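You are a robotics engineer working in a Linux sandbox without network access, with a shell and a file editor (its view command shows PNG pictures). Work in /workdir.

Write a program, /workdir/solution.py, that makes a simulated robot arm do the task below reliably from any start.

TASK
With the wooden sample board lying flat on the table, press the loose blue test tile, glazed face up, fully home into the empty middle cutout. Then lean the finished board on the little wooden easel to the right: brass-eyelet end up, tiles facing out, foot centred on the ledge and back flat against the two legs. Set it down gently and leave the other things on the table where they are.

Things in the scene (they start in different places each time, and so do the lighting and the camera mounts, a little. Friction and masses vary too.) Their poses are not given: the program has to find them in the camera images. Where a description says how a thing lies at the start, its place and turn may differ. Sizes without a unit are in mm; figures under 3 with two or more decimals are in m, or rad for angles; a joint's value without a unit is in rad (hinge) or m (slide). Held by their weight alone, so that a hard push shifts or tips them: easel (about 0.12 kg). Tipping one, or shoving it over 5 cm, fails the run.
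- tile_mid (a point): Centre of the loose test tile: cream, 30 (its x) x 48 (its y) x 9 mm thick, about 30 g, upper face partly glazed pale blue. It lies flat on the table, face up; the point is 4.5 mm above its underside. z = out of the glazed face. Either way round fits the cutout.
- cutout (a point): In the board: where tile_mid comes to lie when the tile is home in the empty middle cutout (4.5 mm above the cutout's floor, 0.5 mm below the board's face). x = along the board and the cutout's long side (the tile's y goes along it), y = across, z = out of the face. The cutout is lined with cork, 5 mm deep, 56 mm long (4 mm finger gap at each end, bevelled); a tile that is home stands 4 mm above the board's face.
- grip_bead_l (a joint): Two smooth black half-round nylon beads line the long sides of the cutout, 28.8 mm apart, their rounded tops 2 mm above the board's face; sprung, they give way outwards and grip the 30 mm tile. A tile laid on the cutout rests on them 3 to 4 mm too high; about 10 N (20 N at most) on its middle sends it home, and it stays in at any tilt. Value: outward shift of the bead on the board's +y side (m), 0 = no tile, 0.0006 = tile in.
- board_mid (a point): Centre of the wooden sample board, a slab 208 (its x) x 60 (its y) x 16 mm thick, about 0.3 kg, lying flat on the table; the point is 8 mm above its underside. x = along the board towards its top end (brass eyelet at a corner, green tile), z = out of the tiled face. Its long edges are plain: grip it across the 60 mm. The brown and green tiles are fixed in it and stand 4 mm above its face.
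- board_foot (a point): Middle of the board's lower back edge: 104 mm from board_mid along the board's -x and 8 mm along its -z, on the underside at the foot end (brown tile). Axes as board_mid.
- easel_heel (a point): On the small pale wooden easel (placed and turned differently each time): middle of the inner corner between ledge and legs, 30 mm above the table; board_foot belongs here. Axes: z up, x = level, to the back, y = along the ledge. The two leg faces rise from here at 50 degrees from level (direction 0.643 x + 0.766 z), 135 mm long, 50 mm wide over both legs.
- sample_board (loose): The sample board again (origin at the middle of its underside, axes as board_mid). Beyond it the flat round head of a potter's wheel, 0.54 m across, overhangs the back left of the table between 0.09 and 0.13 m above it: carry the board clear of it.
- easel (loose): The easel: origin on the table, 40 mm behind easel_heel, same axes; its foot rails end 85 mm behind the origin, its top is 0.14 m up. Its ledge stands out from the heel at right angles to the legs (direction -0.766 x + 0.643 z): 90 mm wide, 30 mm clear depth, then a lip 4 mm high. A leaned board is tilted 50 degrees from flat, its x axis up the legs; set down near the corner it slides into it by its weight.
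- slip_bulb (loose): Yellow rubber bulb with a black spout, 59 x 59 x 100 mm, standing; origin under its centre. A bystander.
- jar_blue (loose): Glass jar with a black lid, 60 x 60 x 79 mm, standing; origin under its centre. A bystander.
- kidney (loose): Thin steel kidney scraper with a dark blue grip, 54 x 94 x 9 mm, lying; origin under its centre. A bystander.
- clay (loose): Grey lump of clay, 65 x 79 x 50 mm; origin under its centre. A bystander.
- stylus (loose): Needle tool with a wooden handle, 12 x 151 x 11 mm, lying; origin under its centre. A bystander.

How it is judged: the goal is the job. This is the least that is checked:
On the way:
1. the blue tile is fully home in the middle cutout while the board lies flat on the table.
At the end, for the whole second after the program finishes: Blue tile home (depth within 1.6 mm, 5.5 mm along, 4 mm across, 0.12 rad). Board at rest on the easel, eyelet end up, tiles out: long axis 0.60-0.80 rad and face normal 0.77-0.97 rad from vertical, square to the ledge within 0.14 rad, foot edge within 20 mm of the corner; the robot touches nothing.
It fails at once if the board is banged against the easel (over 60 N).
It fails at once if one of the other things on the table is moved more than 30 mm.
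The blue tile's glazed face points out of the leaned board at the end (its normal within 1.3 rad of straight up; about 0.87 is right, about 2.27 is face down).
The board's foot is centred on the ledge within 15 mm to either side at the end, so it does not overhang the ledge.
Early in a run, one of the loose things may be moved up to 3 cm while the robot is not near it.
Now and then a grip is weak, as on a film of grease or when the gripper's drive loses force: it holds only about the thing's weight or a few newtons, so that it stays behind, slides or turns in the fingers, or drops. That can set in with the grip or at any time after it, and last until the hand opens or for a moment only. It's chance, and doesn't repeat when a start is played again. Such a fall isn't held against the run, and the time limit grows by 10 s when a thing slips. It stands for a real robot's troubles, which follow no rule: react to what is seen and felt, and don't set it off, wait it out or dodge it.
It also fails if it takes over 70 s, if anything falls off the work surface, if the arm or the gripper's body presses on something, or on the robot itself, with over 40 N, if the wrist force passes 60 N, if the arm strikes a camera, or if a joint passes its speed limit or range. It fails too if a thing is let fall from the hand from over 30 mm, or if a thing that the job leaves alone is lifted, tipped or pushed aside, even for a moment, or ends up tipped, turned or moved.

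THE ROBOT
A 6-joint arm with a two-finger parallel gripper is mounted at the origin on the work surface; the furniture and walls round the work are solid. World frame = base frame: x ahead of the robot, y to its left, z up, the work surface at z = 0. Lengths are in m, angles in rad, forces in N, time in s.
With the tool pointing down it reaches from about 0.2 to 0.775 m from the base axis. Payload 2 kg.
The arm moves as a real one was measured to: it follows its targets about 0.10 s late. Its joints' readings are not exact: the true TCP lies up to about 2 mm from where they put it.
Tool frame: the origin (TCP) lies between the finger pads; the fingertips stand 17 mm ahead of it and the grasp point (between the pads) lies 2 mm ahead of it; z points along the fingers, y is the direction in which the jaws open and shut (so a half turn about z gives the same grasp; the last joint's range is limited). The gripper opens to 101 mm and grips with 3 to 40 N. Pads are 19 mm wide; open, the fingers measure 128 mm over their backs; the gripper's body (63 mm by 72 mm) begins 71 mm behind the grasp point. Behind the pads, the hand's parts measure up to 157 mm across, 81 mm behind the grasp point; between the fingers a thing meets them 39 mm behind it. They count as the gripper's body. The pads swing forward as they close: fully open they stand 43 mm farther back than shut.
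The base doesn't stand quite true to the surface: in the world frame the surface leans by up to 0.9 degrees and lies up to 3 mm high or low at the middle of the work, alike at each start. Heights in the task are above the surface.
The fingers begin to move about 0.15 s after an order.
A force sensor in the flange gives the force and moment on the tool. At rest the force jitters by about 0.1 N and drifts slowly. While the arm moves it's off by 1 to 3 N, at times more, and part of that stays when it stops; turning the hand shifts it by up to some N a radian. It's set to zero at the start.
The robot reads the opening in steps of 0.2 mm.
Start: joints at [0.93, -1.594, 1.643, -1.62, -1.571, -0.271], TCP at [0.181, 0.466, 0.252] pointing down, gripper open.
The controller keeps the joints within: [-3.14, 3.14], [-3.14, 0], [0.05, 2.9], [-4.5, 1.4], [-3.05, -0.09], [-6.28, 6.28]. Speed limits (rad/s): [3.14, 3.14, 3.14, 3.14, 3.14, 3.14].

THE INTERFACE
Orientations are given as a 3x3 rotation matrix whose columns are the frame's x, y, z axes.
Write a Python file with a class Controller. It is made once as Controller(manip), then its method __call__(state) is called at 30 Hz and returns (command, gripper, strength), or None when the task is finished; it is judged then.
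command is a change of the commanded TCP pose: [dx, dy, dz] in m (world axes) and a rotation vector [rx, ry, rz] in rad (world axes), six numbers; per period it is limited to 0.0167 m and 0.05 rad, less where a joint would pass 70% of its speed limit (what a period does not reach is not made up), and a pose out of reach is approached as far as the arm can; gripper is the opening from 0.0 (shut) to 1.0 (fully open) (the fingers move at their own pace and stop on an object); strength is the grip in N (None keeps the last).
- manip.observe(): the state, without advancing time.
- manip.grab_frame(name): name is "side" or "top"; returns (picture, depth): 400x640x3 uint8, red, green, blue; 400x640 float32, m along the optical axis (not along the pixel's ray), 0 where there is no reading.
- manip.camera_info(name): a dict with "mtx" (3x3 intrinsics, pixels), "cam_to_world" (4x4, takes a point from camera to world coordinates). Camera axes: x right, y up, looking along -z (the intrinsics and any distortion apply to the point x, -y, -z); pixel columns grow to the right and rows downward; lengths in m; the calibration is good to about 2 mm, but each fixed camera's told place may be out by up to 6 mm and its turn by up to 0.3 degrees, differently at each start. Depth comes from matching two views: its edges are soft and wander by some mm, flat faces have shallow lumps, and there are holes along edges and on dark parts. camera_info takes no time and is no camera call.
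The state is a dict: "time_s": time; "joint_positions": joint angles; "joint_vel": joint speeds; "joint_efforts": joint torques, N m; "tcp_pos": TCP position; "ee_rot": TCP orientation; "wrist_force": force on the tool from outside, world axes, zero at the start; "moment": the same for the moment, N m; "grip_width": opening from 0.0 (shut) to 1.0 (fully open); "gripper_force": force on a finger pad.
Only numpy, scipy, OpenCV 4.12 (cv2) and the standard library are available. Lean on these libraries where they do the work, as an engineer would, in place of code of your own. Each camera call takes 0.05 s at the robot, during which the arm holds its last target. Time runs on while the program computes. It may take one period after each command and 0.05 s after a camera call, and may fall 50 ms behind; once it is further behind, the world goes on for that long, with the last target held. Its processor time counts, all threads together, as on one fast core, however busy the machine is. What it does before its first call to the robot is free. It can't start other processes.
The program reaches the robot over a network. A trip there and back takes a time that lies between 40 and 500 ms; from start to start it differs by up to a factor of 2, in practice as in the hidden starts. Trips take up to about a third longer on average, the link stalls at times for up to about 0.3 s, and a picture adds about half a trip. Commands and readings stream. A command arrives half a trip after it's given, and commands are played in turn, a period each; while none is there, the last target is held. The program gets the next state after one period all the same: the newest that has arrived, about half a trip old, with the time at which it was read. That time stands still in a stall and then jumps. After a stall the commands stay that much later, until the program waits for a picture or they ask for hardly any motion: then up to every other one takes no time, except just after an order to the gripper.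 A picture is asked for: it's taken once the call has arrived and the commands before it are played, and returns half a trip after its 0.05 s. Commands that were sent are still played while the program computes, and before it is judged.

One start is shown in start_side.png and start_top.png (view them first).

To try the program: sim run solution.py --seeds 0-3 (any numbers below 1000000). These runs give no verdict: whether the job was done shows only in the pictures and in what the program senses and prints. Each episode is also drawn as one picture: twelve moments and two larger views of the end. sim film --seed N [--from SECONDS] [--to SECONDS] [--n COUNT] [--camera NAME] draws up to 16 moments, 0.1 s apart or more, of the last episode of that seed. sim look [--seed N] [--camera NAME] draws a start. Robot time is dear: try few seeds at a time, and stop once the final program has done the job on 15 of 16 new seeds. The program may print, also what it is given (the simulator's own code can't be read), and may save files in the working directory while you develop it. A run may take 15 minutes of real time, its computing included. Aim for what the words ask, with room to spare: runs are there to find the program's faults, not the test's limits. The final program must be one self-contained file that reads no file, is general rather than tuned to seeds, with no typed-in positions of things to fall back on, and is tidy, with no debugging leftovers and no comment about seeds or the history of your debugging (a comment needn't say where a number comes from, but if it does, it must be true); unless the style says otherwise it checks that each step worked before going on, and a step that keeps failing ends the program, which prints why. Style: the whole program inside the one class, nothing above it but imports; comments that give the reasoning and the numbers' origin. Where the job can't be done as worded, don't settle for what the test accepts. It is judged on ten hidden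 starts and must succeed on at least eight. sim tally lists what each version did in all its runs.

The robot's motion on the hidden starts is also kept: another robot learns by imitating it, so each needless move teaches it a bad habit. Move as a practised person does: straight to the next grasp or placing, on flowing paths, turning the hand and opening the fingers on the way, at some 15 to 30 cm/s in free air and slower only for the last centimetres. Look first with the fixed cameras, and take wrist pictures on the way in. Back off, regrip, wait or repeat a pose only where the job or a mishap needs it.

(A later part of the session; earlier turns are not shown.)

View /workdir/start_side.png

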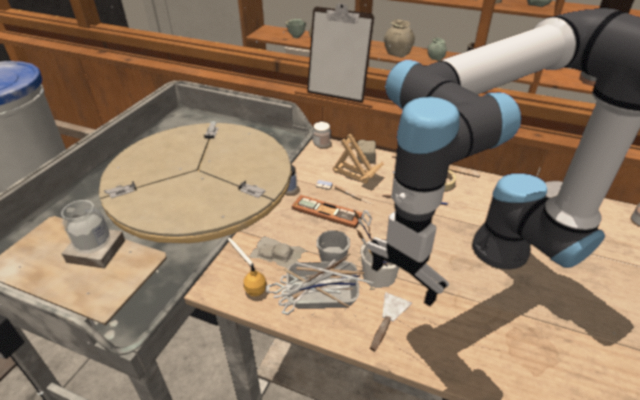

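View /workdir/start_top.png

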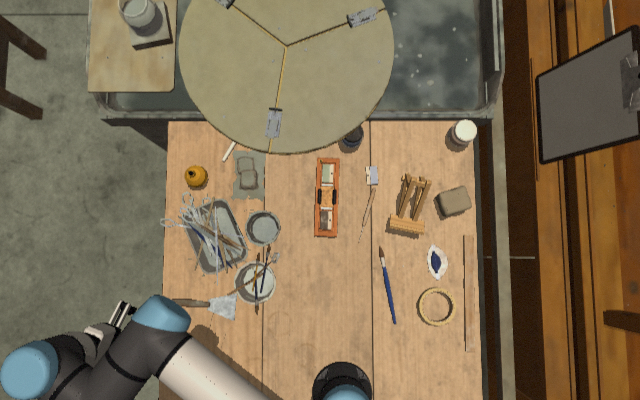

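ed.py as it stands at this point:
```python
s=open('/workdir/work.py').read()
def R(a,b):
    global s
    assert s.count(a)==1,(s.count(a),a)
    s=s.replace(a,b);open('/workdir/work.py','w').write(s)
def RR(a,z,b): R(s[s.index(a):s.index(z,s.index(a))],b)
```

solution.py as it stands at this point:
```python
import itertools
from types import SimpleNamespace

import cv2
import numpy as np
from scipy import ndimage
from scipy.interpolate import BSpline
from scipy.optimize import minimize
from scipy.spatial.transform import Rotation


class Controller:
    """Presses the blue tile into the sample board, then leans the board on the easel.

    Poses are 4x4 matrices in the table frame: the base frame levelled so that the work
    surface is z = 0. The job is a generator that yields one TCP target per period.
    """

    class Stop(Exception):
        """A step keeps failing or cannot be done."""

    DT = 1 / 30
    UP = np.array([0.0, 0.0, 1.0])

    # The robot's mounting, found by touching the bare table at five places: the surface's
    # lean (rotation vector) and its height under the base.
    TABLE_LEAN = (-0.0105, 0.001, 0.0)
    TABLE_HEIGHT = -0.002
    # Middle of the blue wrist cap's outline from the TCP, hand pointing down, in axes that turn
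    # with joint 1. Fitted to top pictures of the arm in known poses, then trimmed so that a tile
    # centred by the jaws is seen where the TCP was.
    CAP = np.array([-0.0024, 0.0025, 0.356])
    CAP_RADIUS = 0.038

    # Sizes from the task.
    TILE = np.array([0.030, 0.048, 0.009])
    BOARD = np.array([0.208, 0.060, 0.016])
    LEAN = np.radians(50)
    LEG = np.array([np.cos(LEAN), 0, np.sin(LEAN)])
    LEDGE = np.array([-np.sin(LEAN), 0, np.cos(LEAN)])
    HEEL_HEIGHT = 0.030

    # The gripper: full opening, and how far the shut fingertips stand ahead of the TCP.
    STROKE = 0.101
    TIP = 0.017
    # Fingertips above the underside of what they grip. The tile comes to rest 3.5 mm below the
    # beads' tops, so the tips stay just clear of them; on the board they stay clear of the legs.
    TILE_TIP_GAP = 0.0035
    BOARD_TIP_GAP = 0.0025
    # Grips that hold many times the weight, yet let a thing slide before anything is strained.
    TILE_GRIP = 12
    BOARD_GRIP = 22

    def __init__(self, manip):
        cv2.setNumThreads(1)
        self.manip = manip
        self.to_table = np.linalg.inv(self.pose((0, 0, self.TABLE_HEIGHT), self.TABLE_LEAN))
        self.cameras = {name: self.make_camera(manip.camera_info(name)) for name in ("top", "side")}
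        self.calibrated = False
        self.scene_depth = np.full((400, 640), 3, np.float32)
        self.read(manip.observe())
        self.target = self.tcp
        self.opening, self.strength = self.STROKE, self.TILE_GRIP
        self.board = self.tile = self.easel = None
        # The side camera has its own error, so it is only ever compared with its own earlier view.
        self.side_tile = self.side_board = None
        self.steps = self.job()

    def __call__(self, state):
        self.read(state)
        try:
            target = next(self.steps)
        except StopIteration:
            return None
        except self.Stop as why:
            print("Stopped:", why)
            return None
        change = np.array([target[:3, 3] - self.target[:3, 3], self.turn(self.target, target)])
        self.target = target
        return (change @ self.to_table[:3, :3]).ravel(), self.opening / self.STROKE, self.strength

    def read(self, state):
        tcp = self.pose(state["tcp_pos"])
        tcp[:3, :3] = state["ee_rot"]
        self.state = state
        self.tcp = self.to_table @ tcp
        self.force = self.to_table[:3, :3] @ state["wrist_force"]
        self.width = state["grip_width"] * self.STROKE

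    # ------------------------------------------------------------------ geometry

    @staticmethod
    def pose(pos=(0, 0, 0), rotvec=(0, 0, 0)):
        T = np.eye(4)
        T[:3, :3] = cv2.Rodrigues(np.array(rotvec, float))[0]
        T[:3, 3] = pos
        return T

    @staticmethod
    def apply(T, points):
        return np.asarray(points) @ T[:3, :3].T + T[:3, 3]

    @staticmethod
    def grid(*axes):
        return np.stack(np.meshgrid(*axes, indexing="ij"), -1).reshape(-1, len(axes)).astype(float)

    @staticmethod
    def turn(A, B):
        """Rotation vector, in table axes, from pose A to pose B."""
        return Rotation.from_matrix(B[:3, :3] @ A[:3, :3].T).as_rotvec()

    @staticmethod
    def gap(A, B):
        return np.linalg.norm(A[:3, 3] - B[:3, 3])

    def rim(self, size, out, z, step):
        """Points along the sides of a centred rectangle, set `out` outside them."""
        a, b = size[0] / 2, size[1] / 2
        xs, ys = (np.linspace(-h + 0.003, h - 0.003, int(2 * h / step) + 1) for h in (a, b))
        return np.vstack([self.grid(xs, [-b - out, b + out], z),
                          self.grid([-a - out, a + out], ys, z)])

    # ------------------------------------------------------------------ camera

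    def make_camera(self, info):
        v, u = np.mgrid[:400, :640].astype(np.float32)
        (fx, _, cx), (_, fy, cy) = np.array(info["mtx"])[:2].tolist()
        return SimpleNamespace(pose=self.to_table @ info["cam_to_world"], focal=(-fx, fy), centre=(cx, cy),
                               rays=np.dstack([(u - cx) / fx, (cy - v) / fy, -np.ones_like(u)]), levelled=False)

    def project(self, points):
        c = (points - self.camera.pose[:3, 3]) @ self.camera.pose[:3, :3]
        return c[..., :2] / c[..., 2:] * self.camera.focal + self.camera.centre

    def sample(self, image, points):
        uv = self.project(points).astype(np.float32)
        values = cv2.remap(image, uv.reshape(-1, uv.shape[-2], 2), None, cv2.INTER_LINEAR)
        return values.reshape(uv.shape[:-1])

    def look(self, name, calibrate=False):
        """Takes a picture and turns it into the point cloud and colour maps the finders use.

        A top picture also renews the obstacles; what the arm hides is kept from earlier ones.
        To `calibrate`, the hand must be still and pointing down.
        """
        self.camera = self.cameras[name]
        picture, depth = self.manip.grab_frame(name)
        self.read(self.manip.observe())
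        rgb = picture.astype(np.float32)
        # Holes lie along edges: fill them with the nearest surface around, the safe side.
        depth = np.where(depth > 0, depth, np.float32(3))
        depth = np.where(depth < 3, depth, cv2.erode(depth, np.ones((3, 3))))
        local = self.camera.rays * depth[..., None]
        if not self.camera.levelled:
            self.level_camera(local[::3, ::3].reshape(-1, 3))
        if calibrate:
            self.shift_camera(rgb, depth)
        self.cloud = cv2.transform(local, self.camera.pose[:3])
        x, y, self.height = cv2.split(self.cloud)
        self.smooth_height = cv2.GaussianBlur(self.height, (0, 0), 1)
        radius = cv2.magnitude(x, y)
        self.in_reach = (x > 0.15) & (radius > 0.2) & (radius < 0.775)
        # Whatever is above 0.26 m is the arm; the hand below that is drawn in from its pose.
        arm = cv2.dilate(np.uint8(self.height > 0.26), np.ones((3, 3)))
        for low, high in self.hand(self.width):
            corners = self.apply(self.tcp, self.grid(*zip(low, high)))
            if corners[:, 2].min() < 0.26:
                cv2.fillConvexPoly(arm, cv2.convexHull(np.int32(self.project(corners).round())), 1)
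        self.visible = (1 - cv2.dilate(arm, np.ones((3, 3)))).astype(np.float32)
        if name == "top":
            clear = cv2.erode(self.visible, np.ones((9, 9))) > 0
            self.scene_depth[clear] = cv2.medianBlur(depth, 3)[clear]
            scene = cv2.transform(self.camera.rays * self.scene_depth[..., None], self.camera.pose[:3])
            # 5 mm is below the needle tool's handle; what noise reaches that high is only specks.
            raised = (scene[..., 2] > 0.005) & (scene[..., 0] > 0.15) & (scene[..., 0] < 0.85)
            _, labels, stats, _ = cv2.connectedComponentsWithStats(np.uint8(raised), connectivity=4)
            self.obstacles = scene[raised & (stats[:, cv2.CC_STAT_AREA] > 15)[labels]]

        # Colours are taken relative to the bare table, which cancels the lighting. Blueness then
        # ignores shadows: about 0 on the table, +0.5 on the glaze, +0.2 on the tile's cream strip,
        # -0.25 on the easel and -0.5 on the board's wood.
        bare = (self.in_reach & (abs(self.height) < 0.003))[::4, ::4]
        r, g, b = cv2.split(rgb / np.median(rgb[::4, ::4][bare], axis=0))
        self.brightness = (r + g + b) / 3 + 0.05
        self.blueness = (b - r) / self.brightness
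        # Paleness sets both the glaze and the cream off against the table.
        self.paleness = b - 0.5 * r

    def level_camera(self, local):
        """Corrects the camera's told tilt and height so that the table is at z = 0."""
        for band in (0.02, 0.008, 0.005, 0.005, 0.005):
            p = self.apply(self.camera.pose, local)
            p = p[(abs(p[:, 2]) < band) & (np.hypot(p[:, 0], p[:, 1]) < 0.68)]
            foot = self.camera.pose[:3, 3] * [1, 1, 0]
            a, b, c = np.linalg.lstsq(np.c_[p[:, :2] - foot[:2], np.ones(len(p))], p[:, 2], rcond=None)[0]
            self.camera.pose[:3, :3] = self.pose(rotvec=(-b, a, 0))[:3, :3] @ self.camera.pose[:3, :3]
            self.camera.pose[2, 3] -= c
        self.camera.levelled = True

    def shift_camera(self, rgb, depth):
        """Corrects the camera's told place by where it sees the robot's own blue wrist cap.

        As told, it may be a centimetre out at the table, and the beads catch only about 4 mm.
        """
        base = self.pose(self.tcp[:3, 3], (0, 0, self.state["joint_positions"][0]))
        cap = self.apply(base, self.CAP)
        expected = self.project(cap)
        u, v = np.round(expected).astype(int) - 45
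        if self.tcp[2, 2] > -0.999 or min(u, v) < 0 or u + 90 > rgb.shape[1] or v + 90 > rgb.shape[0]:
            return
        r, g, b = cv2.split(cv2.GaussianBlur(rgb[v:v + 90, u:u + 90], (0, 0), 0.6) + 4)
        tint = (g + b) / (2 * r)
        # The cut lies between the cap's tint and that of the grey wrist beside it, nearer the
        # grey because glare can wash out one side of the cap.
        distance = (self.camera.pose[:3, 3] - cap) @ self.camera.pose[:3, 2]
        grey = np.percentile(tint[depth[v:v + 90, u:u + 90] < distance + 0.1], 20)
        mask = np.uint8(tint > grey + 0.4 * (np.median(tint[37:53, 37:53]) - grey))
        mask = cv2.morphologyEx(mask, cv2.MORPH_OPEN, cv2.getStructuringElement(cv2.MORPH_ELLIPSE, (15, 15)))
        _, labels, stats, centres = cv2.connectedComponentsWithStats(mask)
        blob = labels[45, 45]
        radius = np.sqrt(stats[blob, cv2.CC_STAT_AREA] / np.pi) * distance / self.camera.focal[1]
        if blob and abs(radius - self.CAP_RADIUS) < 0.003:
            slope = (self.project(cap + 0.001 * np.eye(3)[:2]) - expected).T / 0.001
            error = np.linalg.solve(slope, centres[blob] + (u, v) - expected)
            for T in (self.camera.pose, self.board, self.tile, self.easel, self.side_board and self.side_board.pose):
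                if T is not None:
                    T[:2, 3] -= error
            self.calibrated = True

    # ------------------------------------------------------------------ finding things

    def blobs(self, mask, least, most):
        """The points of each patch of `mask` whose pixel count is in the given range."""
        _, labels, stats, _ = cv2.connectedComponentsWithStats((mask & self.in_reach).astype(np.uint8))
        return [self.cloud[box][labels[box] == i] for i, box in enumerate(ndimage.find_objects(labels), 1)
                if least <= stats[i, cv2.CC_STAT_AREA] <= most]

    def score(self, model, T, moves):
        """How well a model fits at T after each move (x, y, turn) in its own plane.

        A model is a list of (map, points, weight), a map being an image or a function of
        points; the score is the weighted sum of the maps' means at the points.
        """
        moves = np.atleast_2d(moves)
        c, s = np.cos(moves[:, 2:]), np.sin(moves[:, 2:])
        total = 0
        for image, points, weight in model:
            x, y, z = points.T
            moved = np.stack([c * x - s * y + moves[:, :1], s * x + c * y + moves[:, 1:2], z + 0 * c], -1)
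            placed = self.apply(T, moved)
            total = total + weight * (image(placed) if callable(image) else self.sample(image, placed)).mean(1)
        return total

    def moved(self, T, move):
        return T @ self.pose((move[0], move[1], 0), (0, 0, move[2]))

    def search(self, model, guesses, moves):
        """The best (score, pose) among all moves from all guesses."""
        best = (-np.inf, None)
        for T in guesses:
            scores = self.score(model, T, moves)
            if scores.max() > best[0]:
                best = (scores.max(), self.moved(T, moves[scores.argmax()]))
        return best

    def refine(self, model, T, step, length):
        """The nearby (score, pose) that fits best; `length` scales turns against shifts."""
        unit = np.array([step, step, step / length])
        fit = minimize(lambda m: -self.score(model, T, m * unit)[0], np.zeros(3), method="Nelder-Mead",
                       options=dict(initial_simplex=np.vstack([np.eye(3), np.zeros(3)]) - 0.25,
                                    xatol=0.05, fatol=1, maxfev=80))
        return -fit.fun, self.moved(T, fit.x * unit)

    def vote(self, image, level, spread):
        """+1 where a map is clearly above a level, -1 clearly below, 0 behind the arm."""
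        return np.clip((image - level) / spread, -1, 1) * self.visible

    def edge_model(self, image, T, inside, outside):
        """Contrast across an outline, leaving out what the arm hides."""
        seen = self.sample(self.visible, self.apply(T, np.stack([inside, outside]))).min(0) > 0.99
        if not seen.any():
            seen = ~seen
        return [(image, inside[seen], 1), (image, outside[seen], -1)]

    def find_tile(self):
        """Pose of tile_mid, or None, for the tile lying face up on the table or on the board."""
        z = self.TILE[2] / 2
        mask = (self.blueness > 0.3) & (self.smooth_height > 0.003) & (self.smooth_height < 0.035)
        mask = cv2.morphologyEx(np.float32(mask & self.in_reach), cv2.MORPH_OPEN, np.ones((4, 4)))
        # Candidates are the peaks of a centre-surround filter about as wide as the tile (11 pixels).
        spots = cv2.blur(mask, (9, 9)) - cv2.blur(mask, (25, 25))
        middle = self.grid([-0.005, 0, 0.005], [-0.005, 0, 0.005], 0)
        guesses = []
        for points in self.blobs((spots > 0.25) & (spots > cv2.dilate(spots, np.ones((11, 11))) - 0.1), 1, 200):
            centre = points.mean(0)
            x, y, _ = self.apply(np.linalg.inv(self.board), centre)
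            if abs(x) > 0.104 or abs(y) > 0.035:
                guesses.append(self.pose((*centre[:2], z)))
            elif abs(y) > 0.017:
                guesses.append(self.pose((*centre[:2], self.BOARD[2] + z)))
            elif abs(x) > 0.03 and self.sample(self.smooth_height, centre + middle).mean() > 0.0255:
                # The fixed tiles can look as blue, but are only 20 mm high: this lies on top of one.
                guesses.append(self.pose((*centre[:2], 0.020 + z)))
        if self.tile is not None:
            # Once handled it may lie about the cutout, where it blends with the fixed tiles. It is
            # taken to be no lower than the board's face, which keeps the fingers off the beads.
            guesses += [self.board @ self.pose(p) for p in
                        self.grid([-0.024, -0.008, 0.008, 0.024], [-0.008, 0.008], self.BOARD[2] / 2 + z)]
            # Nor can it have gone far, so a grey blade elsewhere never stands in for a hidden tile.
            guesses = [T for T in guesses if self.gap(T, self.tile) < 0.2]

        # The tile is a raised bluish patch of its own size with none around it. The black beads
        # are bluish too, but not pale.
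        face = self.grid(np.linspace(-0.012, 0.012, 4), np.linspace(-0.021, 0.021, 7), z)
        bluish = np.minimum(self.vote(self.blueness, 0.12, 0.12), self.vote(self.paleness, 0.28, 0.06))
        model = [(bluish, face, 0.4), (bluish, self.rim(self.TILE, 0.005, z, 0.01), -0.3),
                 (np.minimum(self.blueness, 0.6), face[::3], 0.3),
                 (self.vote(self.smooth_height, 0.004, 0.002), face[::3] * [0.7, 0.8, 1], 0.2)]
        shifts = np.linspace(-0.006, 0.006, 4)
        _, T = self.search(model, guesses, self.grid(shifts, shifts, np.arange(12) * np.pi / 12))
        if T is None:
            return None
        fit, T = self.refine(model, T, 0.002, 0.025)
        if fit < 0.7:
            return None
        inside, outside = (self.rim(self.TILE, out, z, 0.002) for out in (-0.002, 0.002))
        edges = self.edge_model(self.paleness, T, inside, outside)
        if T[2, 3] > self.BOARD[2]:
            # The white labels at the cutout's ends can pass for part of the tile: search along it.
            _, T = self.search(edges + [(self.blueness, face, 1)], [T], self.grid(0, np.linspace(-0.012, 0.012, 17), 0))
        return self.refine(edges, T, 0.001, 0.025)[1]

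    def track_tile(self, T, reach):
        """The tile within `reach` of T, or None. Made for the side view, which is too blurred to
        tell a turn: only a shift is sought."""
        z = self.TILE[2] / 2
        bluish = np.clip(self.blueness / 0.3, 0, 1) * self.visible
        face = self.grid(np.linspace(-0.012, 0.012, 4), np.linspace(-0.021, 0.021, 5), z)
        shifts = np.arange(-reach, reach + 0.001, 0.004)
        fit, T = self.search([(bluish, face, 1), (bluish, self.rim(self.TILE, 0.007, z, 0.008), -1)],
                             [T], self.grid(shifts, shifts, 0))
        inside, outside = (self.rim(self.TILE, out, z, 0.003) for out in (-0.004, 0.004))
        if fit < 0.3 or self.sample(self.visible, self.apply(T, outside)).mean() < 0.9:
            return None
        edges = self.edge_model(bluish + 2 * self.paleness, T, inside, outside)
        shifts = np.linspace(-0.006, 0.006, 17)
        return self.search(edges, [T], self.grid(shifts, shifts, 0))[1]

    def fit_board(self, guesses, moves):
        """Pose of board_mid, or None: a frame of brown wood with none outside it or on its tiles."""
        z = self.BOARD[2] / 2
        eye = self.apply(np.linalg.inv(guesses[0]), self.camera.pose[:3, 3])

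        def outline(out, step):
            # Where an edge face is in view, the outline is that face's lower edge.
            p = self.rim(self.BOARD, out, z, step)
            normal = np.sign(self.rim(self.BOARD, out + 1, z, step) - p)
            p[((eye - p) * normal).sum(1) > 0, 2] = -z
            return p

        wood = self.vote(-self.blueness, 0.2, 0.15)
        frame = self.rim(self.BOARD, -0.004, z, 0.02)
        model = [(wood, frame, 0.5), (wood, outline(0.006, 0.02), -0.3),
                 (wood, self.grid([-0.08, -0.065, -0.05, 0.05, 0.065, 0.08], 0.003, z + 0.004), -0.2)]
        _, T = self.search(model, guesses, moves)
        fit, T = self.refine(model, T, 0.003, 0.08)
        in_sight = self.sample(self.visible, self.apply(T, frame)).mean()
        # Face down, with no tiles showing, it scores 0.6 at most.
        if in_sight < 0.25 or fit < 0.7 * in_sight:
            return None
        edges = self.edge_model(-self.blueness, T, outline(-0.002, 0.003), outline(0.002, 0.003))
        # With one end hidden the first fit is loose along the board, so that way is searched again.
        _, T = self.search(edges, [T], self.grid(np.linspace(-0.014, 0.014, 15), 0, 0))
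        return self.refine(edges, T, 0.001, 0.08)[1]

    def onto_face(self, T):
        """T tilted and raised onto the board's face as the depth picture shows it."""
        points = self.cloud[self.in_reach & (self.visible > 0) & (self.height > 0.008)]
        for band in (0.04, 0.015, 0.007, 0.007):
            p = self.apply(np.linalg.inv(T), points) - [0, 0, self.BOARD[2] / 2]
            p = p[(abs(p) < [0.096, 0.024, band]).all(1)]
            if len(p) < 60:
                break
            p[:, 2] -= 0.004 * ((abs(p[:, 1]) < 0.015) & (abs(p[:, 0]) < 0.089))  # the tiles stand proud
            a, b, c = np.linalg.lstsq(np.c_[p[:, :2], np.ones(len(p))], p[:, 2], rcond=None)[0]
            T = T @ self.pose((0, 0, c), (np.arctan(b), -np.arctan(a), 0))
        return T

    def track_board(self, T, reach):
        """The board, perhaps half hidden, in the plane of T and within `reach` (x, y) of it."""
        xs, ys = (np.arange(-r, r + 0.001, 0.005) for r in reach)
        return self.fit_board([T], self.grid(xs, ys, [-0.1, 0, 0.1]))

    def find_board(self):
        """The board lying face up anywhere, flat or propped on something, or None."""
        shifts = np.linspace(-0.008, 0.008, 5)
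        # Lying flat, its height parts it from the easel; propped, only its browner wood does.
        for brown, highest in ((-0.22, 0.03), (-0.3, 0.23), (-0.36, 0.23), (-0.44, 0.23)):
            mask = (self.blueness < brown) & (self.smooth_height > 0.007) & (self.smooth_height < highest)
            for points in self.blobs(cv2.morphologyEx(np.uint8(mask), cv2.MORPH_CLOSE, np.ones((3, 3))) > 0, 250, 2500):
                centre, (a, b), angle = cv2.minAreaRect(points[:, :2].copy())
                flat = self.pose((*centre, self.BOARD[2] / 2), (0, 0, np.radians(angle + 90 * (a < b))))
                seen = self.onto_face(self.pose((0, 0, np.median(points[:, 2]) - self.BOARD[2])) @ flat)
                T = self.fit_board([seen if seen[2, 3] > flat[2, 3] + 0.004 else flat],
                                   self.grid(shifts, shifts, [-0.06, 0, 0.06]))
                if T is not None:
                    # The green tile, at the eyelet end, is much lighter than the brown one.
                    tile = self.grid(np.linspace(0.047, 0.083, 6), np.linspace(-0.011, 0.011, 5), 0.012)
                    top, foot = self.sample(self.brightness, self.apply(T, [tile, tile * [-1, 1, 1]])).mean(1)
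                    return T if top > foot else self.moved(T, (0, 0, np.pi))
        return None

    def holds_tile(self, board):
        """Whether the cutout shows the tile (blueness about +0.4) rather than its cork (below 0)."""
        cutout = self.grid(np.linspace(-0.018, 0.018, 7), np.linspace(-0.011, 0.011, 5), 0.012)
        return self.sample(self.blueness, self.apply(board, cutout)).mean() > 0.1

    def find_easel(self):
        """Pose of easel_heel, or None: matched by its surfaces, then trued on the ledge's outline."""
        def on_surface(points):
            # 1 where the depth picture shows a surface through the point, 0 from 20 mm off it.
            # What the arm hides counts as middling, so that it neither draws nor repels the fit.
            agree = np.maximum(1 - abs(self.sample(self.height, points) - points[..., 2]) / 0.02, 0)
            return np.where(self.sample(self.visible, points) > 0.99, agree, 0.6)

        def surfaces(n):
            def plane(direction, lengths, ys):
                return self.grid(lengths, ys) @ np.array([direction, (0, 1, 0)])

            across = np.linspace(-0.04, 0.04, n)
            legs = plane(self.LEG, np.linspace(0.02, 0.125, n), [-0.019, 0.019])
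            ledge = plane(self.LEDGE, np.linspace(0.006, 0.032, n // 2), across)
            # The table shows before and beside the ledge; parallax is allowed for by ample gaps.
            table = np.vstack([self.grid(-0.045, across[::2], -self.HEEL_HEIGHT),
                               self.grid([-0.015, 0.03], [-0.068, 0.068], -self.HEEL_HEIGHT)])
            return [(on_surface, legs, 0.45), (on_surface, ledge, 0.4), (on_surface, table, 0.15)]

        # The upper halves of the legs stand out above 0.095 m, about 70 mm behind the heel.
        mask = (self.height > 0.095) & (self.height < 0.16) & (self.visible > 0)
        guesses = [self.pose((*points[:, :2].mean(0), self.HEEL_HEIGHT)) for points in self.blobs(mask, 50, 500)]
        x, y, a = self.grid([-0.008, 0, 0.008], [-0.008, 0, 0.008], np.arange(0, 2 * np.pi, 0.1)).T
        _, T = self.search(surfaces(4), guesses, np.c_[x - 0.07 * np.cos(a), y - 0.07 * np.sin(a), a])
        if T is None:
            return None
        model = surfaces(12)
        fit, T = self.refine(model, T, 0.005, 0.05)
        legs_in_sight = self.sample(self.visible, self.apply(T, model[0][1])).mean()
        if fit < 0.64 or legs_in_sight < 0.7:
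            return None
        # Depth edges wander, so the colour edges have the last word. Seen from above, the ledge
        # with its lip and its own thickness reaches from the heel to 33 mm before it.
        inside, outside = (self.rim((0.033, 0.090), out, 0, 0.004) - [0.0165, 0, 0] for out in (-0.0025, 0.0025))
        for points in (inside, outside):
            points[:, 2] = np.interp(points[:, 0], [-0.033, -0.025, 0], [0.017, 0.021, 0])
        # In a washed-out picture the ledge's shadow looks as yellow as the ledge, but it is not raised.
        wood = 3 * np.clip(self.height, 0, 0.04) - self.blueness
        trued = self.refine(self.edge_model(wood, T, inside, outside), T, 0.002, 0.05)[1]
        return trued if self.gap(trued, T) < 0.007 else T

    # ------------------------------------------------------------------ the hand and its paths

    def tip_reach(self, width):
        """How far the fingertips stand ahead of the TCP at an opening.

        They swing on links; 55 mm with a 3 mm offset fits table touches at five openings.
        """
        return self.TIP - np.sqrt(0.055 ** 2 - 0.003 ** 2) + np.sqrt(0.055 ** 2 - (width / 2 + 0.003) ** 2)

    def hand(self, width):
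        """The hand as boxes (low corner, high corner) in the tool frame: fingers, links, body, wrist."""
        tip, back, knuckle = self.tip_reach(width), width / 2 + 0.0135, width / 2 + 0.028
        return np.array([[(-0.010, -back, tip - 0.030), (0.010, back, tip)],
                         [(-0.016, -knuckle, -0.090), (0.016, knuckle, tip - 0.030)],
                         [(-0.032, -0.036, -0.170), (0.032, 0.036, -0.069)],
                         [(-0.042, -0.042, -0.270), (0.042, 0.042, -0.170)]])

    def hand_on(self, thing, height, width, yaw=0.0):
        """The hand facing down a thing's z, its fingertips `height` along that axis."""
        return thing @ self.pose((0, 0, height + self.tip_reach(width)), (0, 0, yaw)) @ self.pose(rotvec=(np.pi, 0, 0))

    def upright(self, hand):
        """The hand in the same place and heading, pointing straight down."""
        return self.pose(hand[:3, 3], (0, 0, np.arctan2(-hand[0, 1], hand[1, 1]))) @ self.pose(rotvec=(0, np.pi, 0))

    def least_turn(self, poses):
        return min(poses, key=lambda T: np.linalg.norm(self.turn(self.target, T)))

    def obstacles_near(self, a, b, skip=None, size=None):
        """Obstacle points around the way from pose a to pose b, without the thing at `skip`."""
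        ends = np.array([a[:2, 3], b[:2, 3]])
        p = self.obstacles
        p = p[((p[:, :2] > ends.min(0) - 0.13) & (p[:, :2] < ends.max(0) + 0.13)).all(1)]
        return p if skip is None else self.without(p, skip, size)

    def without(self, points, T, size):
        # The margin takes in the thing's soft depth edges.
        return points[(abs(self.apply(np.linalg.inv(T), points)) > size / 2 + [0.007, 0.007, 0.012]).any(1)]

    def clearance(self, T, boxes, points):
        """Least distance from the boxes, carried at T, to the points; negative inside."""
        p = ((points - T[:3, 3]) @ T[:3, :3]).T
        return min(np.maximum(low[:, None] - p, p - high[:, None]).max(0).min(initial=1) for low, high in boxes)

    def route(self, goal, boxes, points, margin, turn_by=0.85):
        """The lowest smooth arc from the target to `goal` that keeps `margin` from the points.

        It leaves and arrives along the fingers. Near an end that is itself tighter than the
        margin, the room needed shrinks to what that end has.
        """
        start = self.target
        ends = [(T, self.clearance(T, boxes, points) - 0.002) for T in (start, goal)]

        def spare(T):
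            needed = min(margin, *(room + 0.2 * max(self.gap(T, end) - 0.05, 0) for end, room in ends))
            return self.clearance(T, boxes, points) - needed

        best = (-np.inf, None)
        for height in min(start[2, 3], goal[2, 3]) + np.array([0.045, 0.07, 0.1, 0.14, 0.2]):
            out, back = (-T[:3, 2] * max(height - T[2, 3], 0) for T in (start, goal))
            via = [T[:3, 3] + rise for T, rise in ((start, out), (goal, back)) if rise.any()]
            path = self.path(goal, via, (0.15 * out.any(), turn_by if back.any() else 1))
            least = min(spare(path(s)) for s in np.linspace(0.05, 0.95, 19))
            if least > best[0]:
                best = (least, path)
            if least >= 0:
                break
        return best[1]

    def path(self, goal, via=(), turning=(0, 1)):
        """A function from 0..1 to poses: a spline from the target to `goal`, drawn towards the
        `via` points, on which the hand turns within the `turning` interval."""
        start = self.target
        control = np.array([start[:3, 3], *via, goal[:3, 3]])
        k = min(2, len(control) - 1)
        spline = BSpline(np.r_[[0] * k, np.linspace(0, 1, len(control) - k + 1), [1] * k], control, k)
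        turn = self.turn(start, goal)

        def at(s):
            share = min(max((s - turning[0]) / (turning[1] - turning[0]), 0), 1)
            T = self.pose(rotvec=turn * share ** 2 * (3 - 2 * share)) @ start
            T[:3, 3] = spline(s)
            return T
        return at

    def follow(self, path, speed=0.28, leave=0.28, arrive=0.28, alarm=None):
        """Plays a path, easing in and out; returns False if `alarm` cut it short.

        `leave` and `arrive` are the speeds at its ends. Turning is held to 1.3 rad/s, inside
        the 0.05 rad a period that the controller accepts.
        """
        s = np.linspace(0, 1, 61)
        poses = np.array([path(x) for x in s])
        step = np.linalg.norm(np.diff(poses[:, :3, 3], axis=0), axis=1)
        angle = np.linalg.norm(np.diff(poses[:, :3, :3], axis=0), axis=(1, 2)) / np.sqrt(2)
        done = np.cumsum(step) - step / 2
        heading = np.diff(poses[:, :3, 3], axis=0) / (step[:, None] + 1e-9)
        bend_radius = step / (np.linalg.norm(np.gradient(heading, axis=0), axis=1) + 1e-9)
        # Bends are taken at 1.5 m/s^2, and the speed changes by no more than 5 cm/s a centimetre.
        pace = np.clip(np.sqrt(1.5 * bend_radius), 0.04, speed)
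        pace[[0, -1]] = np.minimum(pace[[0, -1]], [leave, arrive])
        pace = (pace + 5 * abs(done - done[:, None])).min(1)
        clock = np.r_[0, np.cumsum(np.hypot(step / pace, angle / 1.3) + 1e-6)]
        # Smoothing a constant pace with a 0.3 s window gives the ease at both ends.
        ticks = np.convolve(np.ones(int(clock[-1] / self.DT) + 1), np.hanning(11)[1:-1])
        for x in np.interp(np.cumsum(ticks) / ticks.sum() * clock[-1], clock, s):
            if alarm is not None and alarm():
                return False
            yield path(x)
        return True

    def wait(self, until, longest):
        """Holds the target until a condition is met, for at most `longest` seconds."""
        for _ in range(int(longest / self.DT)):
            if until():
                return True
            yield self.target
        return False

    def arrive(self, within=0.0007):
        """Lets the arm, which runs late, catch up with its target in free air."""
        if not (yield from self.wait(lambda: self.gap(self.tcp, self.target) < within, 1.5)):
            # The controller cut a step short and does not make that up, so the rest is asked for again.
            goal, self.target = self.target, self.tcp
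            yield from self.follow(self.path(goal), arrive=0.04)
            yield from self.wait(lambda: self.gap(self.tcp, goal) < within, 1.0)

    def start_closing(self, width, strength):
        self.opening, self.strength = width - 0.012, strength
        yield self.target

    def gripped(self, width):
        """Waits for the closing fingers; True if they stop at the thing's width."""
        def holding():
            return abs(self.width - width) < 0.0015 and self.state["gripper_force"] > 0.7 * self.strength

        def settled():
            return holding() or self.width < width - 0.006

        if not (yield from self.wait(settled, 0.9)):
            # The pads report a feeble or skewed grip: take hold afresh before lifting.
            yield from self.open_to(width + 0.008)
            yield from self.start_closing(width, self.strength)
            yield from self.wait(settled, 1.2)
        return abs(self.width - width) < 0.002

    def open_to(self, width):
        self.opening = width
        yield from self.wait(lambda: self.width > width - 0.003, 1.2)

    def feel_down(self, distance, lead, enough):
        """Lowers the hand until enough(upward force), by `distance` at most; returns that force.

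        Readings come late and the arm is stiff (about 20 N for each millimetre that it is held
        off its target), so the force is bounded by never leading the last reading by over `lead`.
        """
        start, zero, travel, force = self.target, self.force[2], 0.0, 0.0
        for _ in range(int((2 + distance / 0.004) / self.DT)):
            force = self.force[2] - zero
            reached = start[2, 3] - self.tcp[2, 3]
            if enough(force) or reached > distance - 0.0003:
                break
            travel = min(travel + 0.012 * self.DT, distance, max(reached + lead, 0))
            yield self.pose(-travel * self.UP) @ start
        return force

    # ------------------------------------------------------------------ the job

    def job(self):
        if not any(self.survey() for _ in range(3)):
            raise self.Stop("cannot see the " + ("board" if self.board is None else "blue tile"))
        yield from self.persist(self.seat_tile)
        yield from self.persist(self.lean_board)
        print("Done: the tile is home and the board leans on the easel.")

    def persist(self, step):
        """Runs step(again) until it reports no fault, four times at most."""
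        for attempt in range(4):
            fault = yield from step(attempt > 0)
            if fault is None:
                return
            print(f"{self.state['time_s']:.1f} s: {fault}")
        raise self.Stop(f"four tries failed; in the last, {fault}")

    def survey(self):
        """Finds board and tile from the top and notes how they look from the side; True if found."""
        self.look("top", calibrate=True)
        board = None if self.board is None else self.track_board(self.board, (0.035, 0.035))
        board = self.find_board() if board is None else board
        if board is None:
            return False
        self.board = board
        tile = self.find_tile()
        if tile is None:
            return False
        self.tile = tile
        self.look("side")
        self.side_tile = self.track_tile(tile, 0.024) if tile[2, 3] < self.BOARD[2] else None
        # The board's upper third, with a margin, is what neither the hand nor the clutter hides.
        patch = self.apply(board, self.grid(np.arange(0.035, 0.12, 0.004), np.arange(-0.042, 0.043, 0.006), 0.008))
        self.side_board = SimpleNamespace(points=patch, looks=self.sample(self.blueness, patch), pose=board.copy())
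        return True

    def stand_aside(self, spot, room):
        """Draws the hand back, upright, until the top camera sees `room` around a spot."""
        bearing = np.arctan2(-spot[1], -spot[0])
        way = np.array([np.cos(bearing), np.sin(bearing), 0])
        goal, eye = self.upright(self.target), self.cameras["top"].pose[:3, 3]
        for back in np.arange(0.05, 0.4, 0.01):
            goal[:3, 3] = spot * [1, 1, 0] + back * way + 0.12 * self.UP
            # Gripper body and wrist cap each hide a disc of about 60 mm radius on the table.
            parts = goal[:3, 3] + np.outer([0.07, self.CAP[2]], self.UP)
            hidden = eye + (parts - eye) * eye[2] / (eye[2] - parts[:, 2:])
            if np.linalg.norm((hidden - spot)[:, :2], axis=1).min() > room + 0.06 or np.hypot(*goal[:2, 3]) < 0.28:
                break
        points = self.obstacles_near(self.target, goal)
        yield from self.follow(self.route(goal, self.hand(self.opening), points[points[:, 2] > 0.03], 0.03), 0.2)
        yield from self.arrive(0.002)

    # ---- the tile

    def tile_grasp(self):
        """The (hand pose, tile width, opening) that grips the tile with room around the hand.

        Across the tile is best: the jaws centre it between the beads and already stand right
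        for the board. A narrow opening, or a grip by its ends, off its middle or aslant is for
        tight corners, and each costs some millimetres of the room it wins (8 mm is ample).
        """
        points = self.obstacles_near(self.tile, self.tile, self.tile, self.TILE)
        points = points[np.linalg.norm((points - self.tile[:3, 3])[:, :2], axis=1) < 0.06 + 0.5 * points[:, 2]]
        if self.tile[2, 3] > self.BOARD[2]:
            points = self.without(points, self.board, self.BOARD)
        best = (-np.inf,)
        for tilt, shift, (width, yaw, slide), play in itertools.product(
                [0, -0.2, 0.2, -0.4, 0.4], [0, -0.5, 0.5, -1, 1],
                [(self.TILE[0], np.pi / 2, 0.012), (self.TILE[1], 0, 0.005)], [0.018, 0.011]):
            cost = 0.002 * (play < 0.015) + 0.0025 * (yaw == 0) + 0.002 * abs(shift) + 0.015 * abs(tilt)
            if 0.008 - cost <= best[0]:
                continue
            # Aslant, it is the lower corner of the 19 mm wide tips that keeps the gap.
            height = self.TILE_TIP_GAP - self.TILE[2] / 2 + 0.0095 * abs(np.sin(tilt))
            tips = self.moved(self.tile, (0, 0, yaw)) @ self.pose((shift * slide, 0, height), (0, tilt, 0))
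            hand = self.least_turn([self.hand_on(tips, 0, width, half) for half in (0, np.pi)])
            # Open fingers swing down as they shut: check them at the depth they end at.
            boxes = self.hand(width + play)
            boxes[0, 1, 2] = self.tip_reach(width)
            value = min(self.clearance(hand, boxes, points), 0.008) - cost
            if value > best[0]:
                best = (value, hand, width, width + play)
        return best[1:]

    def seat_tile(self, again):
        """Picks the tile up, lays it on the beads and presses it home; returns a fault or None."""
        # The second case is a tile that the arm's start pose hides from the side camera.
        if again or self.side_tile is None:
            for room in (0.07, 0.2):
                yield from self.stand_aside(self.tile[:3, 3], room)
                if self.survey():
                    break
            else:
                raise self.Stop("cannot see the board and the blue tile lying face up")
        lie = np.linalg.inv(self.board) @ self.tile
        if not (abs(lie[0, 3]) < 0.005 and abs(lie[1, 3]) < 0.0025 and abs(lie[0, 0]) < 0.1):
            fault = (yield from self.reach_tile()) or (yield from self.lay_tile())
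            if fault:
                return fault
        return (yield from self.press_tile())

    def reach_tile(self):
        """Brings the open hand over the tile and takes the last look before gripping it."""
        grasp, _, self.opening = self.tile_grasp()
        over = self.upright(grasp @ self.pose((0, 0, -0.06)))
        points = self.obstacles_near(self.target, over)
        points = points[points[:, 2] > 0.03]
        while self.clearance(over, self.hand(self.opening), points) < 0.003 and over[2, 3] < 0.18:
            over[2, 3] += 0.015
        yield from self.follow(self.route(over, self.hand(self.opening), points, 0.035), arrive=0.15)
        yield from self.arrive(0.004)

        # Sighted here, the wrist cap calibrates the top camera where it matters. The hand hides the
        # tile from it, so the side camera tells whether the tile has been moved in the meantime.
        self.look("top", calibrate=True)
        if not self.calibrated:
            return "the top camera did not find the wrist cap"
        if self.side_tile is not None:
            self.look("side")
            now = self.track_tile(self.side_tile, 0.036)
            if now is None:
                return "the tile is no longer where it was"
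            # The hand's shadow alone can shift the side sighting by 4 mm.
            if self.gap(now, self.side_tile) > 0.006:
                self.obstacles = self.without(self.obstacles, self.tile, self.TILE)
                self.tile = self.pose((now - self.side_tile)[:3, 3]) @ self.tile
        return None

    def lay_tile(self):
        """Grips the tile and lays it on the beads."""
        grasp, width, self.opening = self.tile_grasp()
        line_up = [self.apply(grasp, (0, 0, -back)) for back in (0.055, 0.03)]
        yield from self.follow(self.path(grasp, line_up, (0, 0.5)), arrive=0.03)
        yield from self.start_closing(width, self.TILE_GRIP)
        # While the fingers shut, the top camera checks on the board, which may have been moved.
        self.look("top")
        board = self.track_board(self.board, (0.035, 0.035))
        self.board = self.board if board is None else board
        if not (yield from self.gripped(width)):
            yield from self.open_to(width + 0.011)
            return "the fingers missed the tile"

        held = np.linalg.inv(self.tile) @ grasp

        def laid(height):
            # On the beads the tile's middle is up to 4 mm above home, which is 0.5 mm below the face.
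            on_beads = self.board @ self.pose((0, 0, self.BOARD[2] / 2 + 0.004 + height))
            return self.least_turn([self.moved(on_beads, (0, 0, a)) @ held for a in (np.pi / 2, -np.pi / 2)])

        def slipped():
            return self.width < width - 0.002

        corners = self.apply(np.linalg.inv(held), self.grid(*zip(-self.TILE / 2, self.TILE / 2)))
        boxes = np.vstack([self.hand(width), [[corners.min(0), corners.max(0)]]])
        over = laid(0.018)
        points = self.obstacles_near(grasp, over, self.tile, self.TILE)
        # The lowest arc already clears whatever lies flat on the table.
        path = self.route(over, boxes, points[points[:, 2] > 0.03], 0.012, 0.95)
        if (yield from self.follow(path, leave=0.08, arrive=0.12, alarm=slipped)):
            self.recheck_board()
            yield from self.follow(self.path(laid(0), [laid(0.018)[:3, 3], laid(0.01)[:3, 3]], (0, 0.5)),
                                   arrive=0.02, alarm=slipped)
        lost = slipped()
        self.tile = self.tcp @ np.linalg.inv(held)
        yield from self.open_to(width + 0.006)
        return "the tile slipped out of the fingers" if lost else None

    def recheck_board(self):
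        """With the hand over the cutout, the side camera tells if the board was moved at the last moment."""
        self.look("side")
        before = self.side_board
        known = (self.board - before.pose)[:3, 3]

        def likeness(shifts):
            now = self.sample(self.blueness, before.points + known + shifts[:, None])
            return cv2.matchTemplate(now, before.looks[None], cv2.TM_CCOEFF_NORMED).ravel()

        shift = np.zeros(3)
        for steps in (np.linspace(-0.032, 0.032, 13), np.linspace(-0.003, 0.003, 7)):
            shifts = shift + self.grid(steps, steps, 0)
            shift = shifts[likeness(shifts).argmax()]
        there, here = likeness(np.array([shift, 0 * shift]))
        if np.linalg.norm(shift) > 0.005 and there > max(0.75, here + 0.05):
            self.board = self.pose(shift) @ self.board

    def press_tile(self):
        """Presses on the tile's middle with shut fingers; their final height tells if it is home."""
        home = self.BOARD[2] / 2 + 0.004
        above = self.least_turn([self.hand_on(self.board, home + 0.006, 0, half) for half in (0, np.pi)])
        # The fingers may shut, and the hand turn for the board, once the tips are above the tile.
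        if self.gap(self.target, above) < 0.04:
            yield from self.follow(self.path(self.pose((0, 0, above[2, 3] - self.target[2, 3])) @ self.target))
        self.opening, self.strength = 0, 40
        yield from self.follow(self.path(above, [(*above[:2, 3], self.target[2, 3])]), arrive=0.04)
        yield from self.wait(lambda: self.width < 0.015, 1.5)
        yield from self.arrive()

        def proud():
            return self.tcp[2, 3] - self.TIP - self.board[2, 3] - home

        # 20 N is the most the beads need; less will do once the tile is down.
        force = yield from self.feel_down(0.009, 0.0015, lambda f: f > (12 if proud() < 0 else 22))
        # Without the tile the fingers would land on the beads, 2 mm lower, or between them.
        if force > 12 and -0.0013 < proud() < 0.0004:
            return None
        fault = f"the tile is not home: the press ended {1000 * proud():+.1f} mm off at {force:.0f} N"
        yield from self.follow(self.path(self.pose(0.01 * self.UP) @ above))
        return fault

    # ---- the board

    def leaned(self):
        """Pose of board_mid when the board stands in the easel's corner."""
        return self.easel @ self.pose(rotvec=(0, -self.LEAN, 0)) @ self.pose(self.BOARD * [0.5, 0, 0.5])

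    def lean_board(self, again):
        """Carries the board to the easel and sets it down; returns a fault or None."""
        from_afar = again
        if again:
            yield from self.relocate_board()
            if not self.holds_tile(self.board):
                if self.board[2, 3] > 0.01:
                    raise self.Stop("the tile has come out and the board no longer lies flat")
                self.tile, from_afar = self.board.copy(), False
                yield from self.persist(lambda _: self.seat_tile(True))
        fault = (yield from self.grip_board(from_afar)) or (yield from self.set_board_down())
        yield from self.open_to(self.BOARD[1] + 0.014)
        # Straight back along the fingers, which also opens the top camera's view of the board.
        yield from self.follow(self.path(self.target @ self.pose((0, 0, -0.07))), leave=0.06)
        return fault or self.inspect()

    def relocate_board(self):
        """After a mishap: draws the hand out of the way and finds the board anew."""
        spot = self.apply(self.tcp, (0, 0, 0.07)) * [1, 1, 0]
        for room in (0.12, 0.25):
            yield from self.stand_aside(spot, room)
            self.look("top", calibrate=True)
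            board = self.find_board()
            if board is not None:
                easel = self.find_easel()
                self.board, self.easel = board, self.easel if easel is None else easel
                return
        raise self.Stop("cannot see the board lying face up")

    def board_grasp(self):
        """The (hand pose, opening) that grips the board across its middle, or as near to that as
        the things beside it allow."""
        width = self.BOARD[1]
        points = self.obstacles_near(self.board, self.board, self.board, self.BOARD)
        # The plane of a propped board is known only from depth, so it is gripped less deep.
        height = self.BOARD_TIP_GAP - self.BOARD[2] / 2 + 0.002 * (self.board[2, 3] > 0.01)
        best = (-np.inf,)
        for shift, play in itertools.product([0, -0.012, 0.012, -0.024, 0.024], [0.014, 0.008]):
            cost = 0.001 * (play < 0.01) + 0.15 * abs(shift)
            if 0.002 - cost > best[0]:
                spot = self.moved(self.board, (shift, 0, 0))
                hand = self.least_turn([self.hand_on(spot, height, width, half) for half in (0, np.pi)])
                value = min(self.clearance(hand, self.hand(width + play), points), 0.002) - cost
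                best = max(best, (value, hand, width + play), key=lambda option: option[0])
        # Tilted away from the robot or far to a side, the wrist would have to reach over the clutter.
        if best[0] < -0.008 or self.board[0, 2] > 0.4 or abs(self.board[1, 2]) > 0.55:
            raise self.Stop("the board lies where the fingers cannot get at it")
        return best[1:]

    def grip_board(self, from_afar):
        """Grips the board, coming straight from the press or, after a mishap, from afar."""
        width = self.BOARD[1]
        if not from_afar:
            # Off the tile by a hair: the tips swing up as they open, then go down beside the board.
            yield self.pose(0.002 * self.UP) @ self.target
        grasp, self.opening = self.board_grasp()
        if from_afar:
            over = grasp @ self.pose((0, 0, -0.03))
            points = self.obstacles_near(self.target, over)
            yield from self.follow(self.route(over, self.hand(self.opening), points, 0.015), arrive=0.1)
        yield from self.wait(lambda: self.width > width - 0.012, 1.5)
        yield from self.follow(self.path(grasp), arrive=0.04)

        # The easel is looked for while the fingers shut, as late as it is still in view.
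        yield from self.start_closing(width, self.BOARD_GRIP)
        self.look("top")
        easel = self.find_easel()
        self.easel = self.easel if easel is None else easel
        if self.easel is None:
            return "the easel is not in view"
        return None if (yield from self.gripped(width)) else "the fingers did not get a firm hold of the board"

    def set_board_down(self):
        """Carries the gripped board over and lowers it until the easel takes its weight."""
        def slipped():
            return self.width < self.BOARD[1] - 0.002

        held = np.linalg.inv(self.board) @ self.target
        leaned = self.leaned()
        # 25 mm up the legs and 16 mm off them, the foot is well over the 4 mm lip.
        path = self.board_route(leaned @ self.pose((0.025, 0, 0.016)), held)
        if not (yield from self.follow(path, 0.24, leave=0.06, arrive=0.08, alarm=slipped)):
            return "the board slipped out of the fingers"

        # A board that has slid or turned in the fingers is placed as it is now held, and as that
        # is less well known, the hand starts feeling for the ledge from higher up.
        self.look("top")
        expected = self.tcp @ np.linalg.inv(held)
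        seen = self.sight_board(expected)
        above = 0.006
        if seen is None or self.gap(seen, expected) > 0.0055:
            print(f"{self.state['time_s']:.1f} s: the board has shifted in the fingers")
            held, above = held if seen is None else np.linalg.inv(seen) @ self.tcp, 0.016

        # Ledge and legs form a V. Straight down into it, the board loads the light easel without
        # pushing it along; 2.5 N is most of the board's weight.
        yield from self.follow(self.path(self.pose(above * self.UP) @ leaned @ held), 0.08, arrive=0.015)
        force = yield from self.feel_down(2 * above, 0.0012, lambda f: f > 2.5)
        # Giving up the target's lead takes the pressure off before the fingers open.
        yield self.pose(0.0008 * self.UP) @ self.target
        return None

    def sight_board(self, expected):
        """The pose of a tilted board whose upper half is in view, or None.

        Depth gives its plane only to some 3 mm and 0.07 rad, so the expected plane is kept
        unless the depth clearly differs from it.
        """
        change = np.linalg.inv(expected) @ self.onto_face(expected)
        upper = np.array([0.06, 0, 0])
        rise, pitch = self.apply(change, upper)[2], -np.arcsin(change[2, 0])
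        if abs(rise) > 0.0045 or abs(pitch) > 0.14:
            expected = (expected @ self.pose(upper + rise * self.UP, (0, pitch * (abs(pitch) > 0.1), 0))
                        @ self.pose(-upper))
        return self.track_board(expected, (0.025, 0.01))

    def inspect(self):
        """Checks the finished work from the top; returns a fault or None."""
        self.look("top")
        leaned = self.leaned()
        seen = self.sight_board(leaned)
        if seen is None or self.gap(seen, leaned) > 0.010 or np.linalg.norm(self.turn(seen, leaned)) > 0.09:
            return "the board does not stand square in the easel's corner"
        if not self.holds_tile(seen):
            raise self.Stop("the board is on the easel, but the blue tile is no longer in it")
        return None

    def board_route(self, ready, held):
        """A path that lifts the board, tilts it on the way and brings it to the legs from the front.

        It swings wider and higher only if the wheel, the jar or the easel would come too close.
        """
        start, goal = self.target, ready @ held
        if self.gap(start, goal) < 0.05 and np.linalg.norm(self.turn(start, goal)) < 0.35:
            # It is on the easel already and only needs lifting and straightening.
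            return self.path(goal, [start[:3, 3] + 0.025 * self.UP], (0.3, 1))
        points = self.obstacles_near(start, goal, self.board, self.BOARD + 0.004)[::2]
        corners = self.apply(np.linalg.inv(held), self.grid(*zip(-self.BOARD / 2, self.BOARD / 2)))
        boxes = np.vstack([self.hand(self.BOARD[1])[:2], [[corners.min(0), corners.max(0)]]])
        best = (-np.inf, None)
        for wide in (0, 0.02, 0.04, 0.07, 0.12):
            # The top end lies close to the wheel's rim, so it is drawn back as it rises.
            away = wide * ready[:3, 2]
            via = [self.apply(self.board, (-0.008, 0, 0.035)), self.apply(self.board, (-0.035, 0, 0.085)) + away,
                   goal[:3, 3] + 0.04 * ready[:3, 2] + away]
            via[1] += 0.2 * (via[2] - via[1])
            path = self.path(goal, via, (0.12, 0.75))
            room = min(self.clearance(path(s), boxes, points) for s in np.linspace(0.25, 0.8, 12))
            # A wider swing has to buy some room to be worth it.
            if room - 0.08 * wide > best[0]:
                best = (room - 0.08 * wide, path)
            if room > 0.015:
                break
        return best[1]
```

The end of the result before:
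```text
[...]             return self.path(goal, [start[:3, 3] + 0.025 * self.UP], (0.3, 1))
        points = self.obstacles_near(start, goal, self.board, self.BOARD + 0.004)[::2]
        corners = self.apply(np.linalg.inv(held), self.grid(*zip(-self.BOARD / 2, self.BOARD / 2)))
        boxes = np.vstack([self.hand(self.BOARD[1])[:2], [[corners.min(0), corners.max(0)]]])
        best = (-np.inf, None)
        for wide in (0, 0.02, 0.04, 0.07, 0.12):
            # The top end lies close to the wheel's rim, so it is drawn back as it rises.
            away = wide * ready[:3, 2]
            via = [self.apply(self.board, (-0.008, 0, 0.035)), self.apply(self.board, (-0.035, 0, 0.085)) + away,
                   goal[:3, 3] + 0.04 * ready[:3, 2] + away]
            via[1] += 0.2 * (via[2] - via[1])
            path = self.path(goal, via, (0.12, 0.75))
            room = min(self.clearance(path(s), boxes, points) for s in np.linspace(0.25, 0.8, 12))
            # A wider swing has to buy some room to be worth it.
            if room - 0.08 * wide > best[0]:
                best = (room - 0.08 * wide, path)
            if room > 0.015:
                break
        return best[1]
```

```bash
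cd /workdir; python3 - <<'E'
from ed import R,RR
R("# Grips that hold many times the weight, yet let a thing slide before anything is strained.","# Grips in N, each several times what the thing's weight needs.")
R("and the beads catch only about 4 mm.","and the cutout forgives only a few millimetres.")
R("(radius < 0.775)","(radius < 0.8)")
R("""        # Holes lie along edges: fill them with the nearest surface around, the safe side.
""","""        # Holes lie along edges: fill them with the nearest surface around (3 m stands for no reading).
""")
R("""        # Giving up the target's""","""        if force <= 2.5 and not slipped():
            # No support was felt, so the hand lets go only if the board is seen to be on the easel.
            self.look("top")
            if self.sight_board(leaned) is None:
                raise self.Stop("the easel does not take the board's weight")
        # Giving up the target's""")
R("""        return fault or self.inspect()
""","""        if fault and (self.easel is None or self.gap(self.target, self.leaned()) > 0.13):
            return fault
        # A board that slips out just over the easel may well land where it belongs.
        return self.inspect()
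""")
R("""    def open_to(self, width):
""","""    def open_to(self, width):
        \"\"\"Opens the fingers and waits until they have let go.\"\"\"
""")
R("""    def start_closing(self, width, strength):
""","""    def start_closing(self, width, strength):
        \"\"\"Orders a little less than the thing's width, so that the opening shows if it is lost.\"\"\"
""")
E
grep -v 'self\.dbg' work.py > solution.py; sim run solution.py --seeds 100-107 | sed 's/peaks (forces.*limit)//'
```

```text
seed 100: ran (18.02 s, 0.16 s of it while the program computed)
  : {'wrist_N': 20.17, 'joint_speed': 0.43}
  printed:
    Done: the tile is home and the board leans on the easel.
seed 101: ran (19.39 s, 0.09 s of it while the program computed)
  : {'wrist_N': 20.97, 'joint_speed': 0.4}
  printed:
    Done: the tile is home and the board leans on the easel.
seed 102: ran (20.29 s, 0.13 s of it while the program computed)
  : {'wrist_N': 23.98, 'joint_speed': 0.42}
  printed:
    Done: the tile is home and the board leans on the easel.
seed 103: ran (17.22 s, 0.07 s of it while the program computed)
  : {'wrist_N': 20.91, 'joint_speed': 0.42}
  printed:
    Done: the tile is home and the board leans on the easel.
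seed 104: ran (23.48 s, 0.19 s of it while the program computed)
  : {'wrist_N': 22.96, 'joint_speed': 0.44}
  printed:
    12.9 s: the board slipped out of the fingers
    Done: the tile is home and the board leans on the easel.
seed 105: ran (17.92 s, 0.14 s of it while the program computed)
  : {'wrist_N': 21.54, 'joint_speed': 0.43}
  printed:
    Done: the tile is home and the board leans on the easel.
seed 106: ran (17.73 s, 0.17 s of it while the program computed)
  : {'wrist_N': 20.09, 'joint_speed': 0.44}
  printed:
    Done: the tile is home and the board leans on the easel.
seed 107: ran (16.46 s, 0.05 s of it while the program computed)
  : {'wrist_N': 18.14, 'joint_speed': 0.39}
  printed:
    Done: the tile is home and the board leans on the easel.
seed 100 drawn, picture: /workdir/pics/film_104_100.png
seed 101 drawn, picture: /workdir/pics/film_104_101.png
seed 102 drawn, picture: /workdir/pics/film_104_102.png
seed 103 drawn, picture: /workdir/pics/film_104_103.png
seed 104 drawn, picture: /workdir/pics/film_104_104.png
seed 105 drawn, picture: /workdir/pics/film_104_105.png
seed 106 drawn, picture: /workdir/pics/film_104_106.png
seed 107 drawn, picture: /workdir/pics/film_104_107.png
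8 run
```

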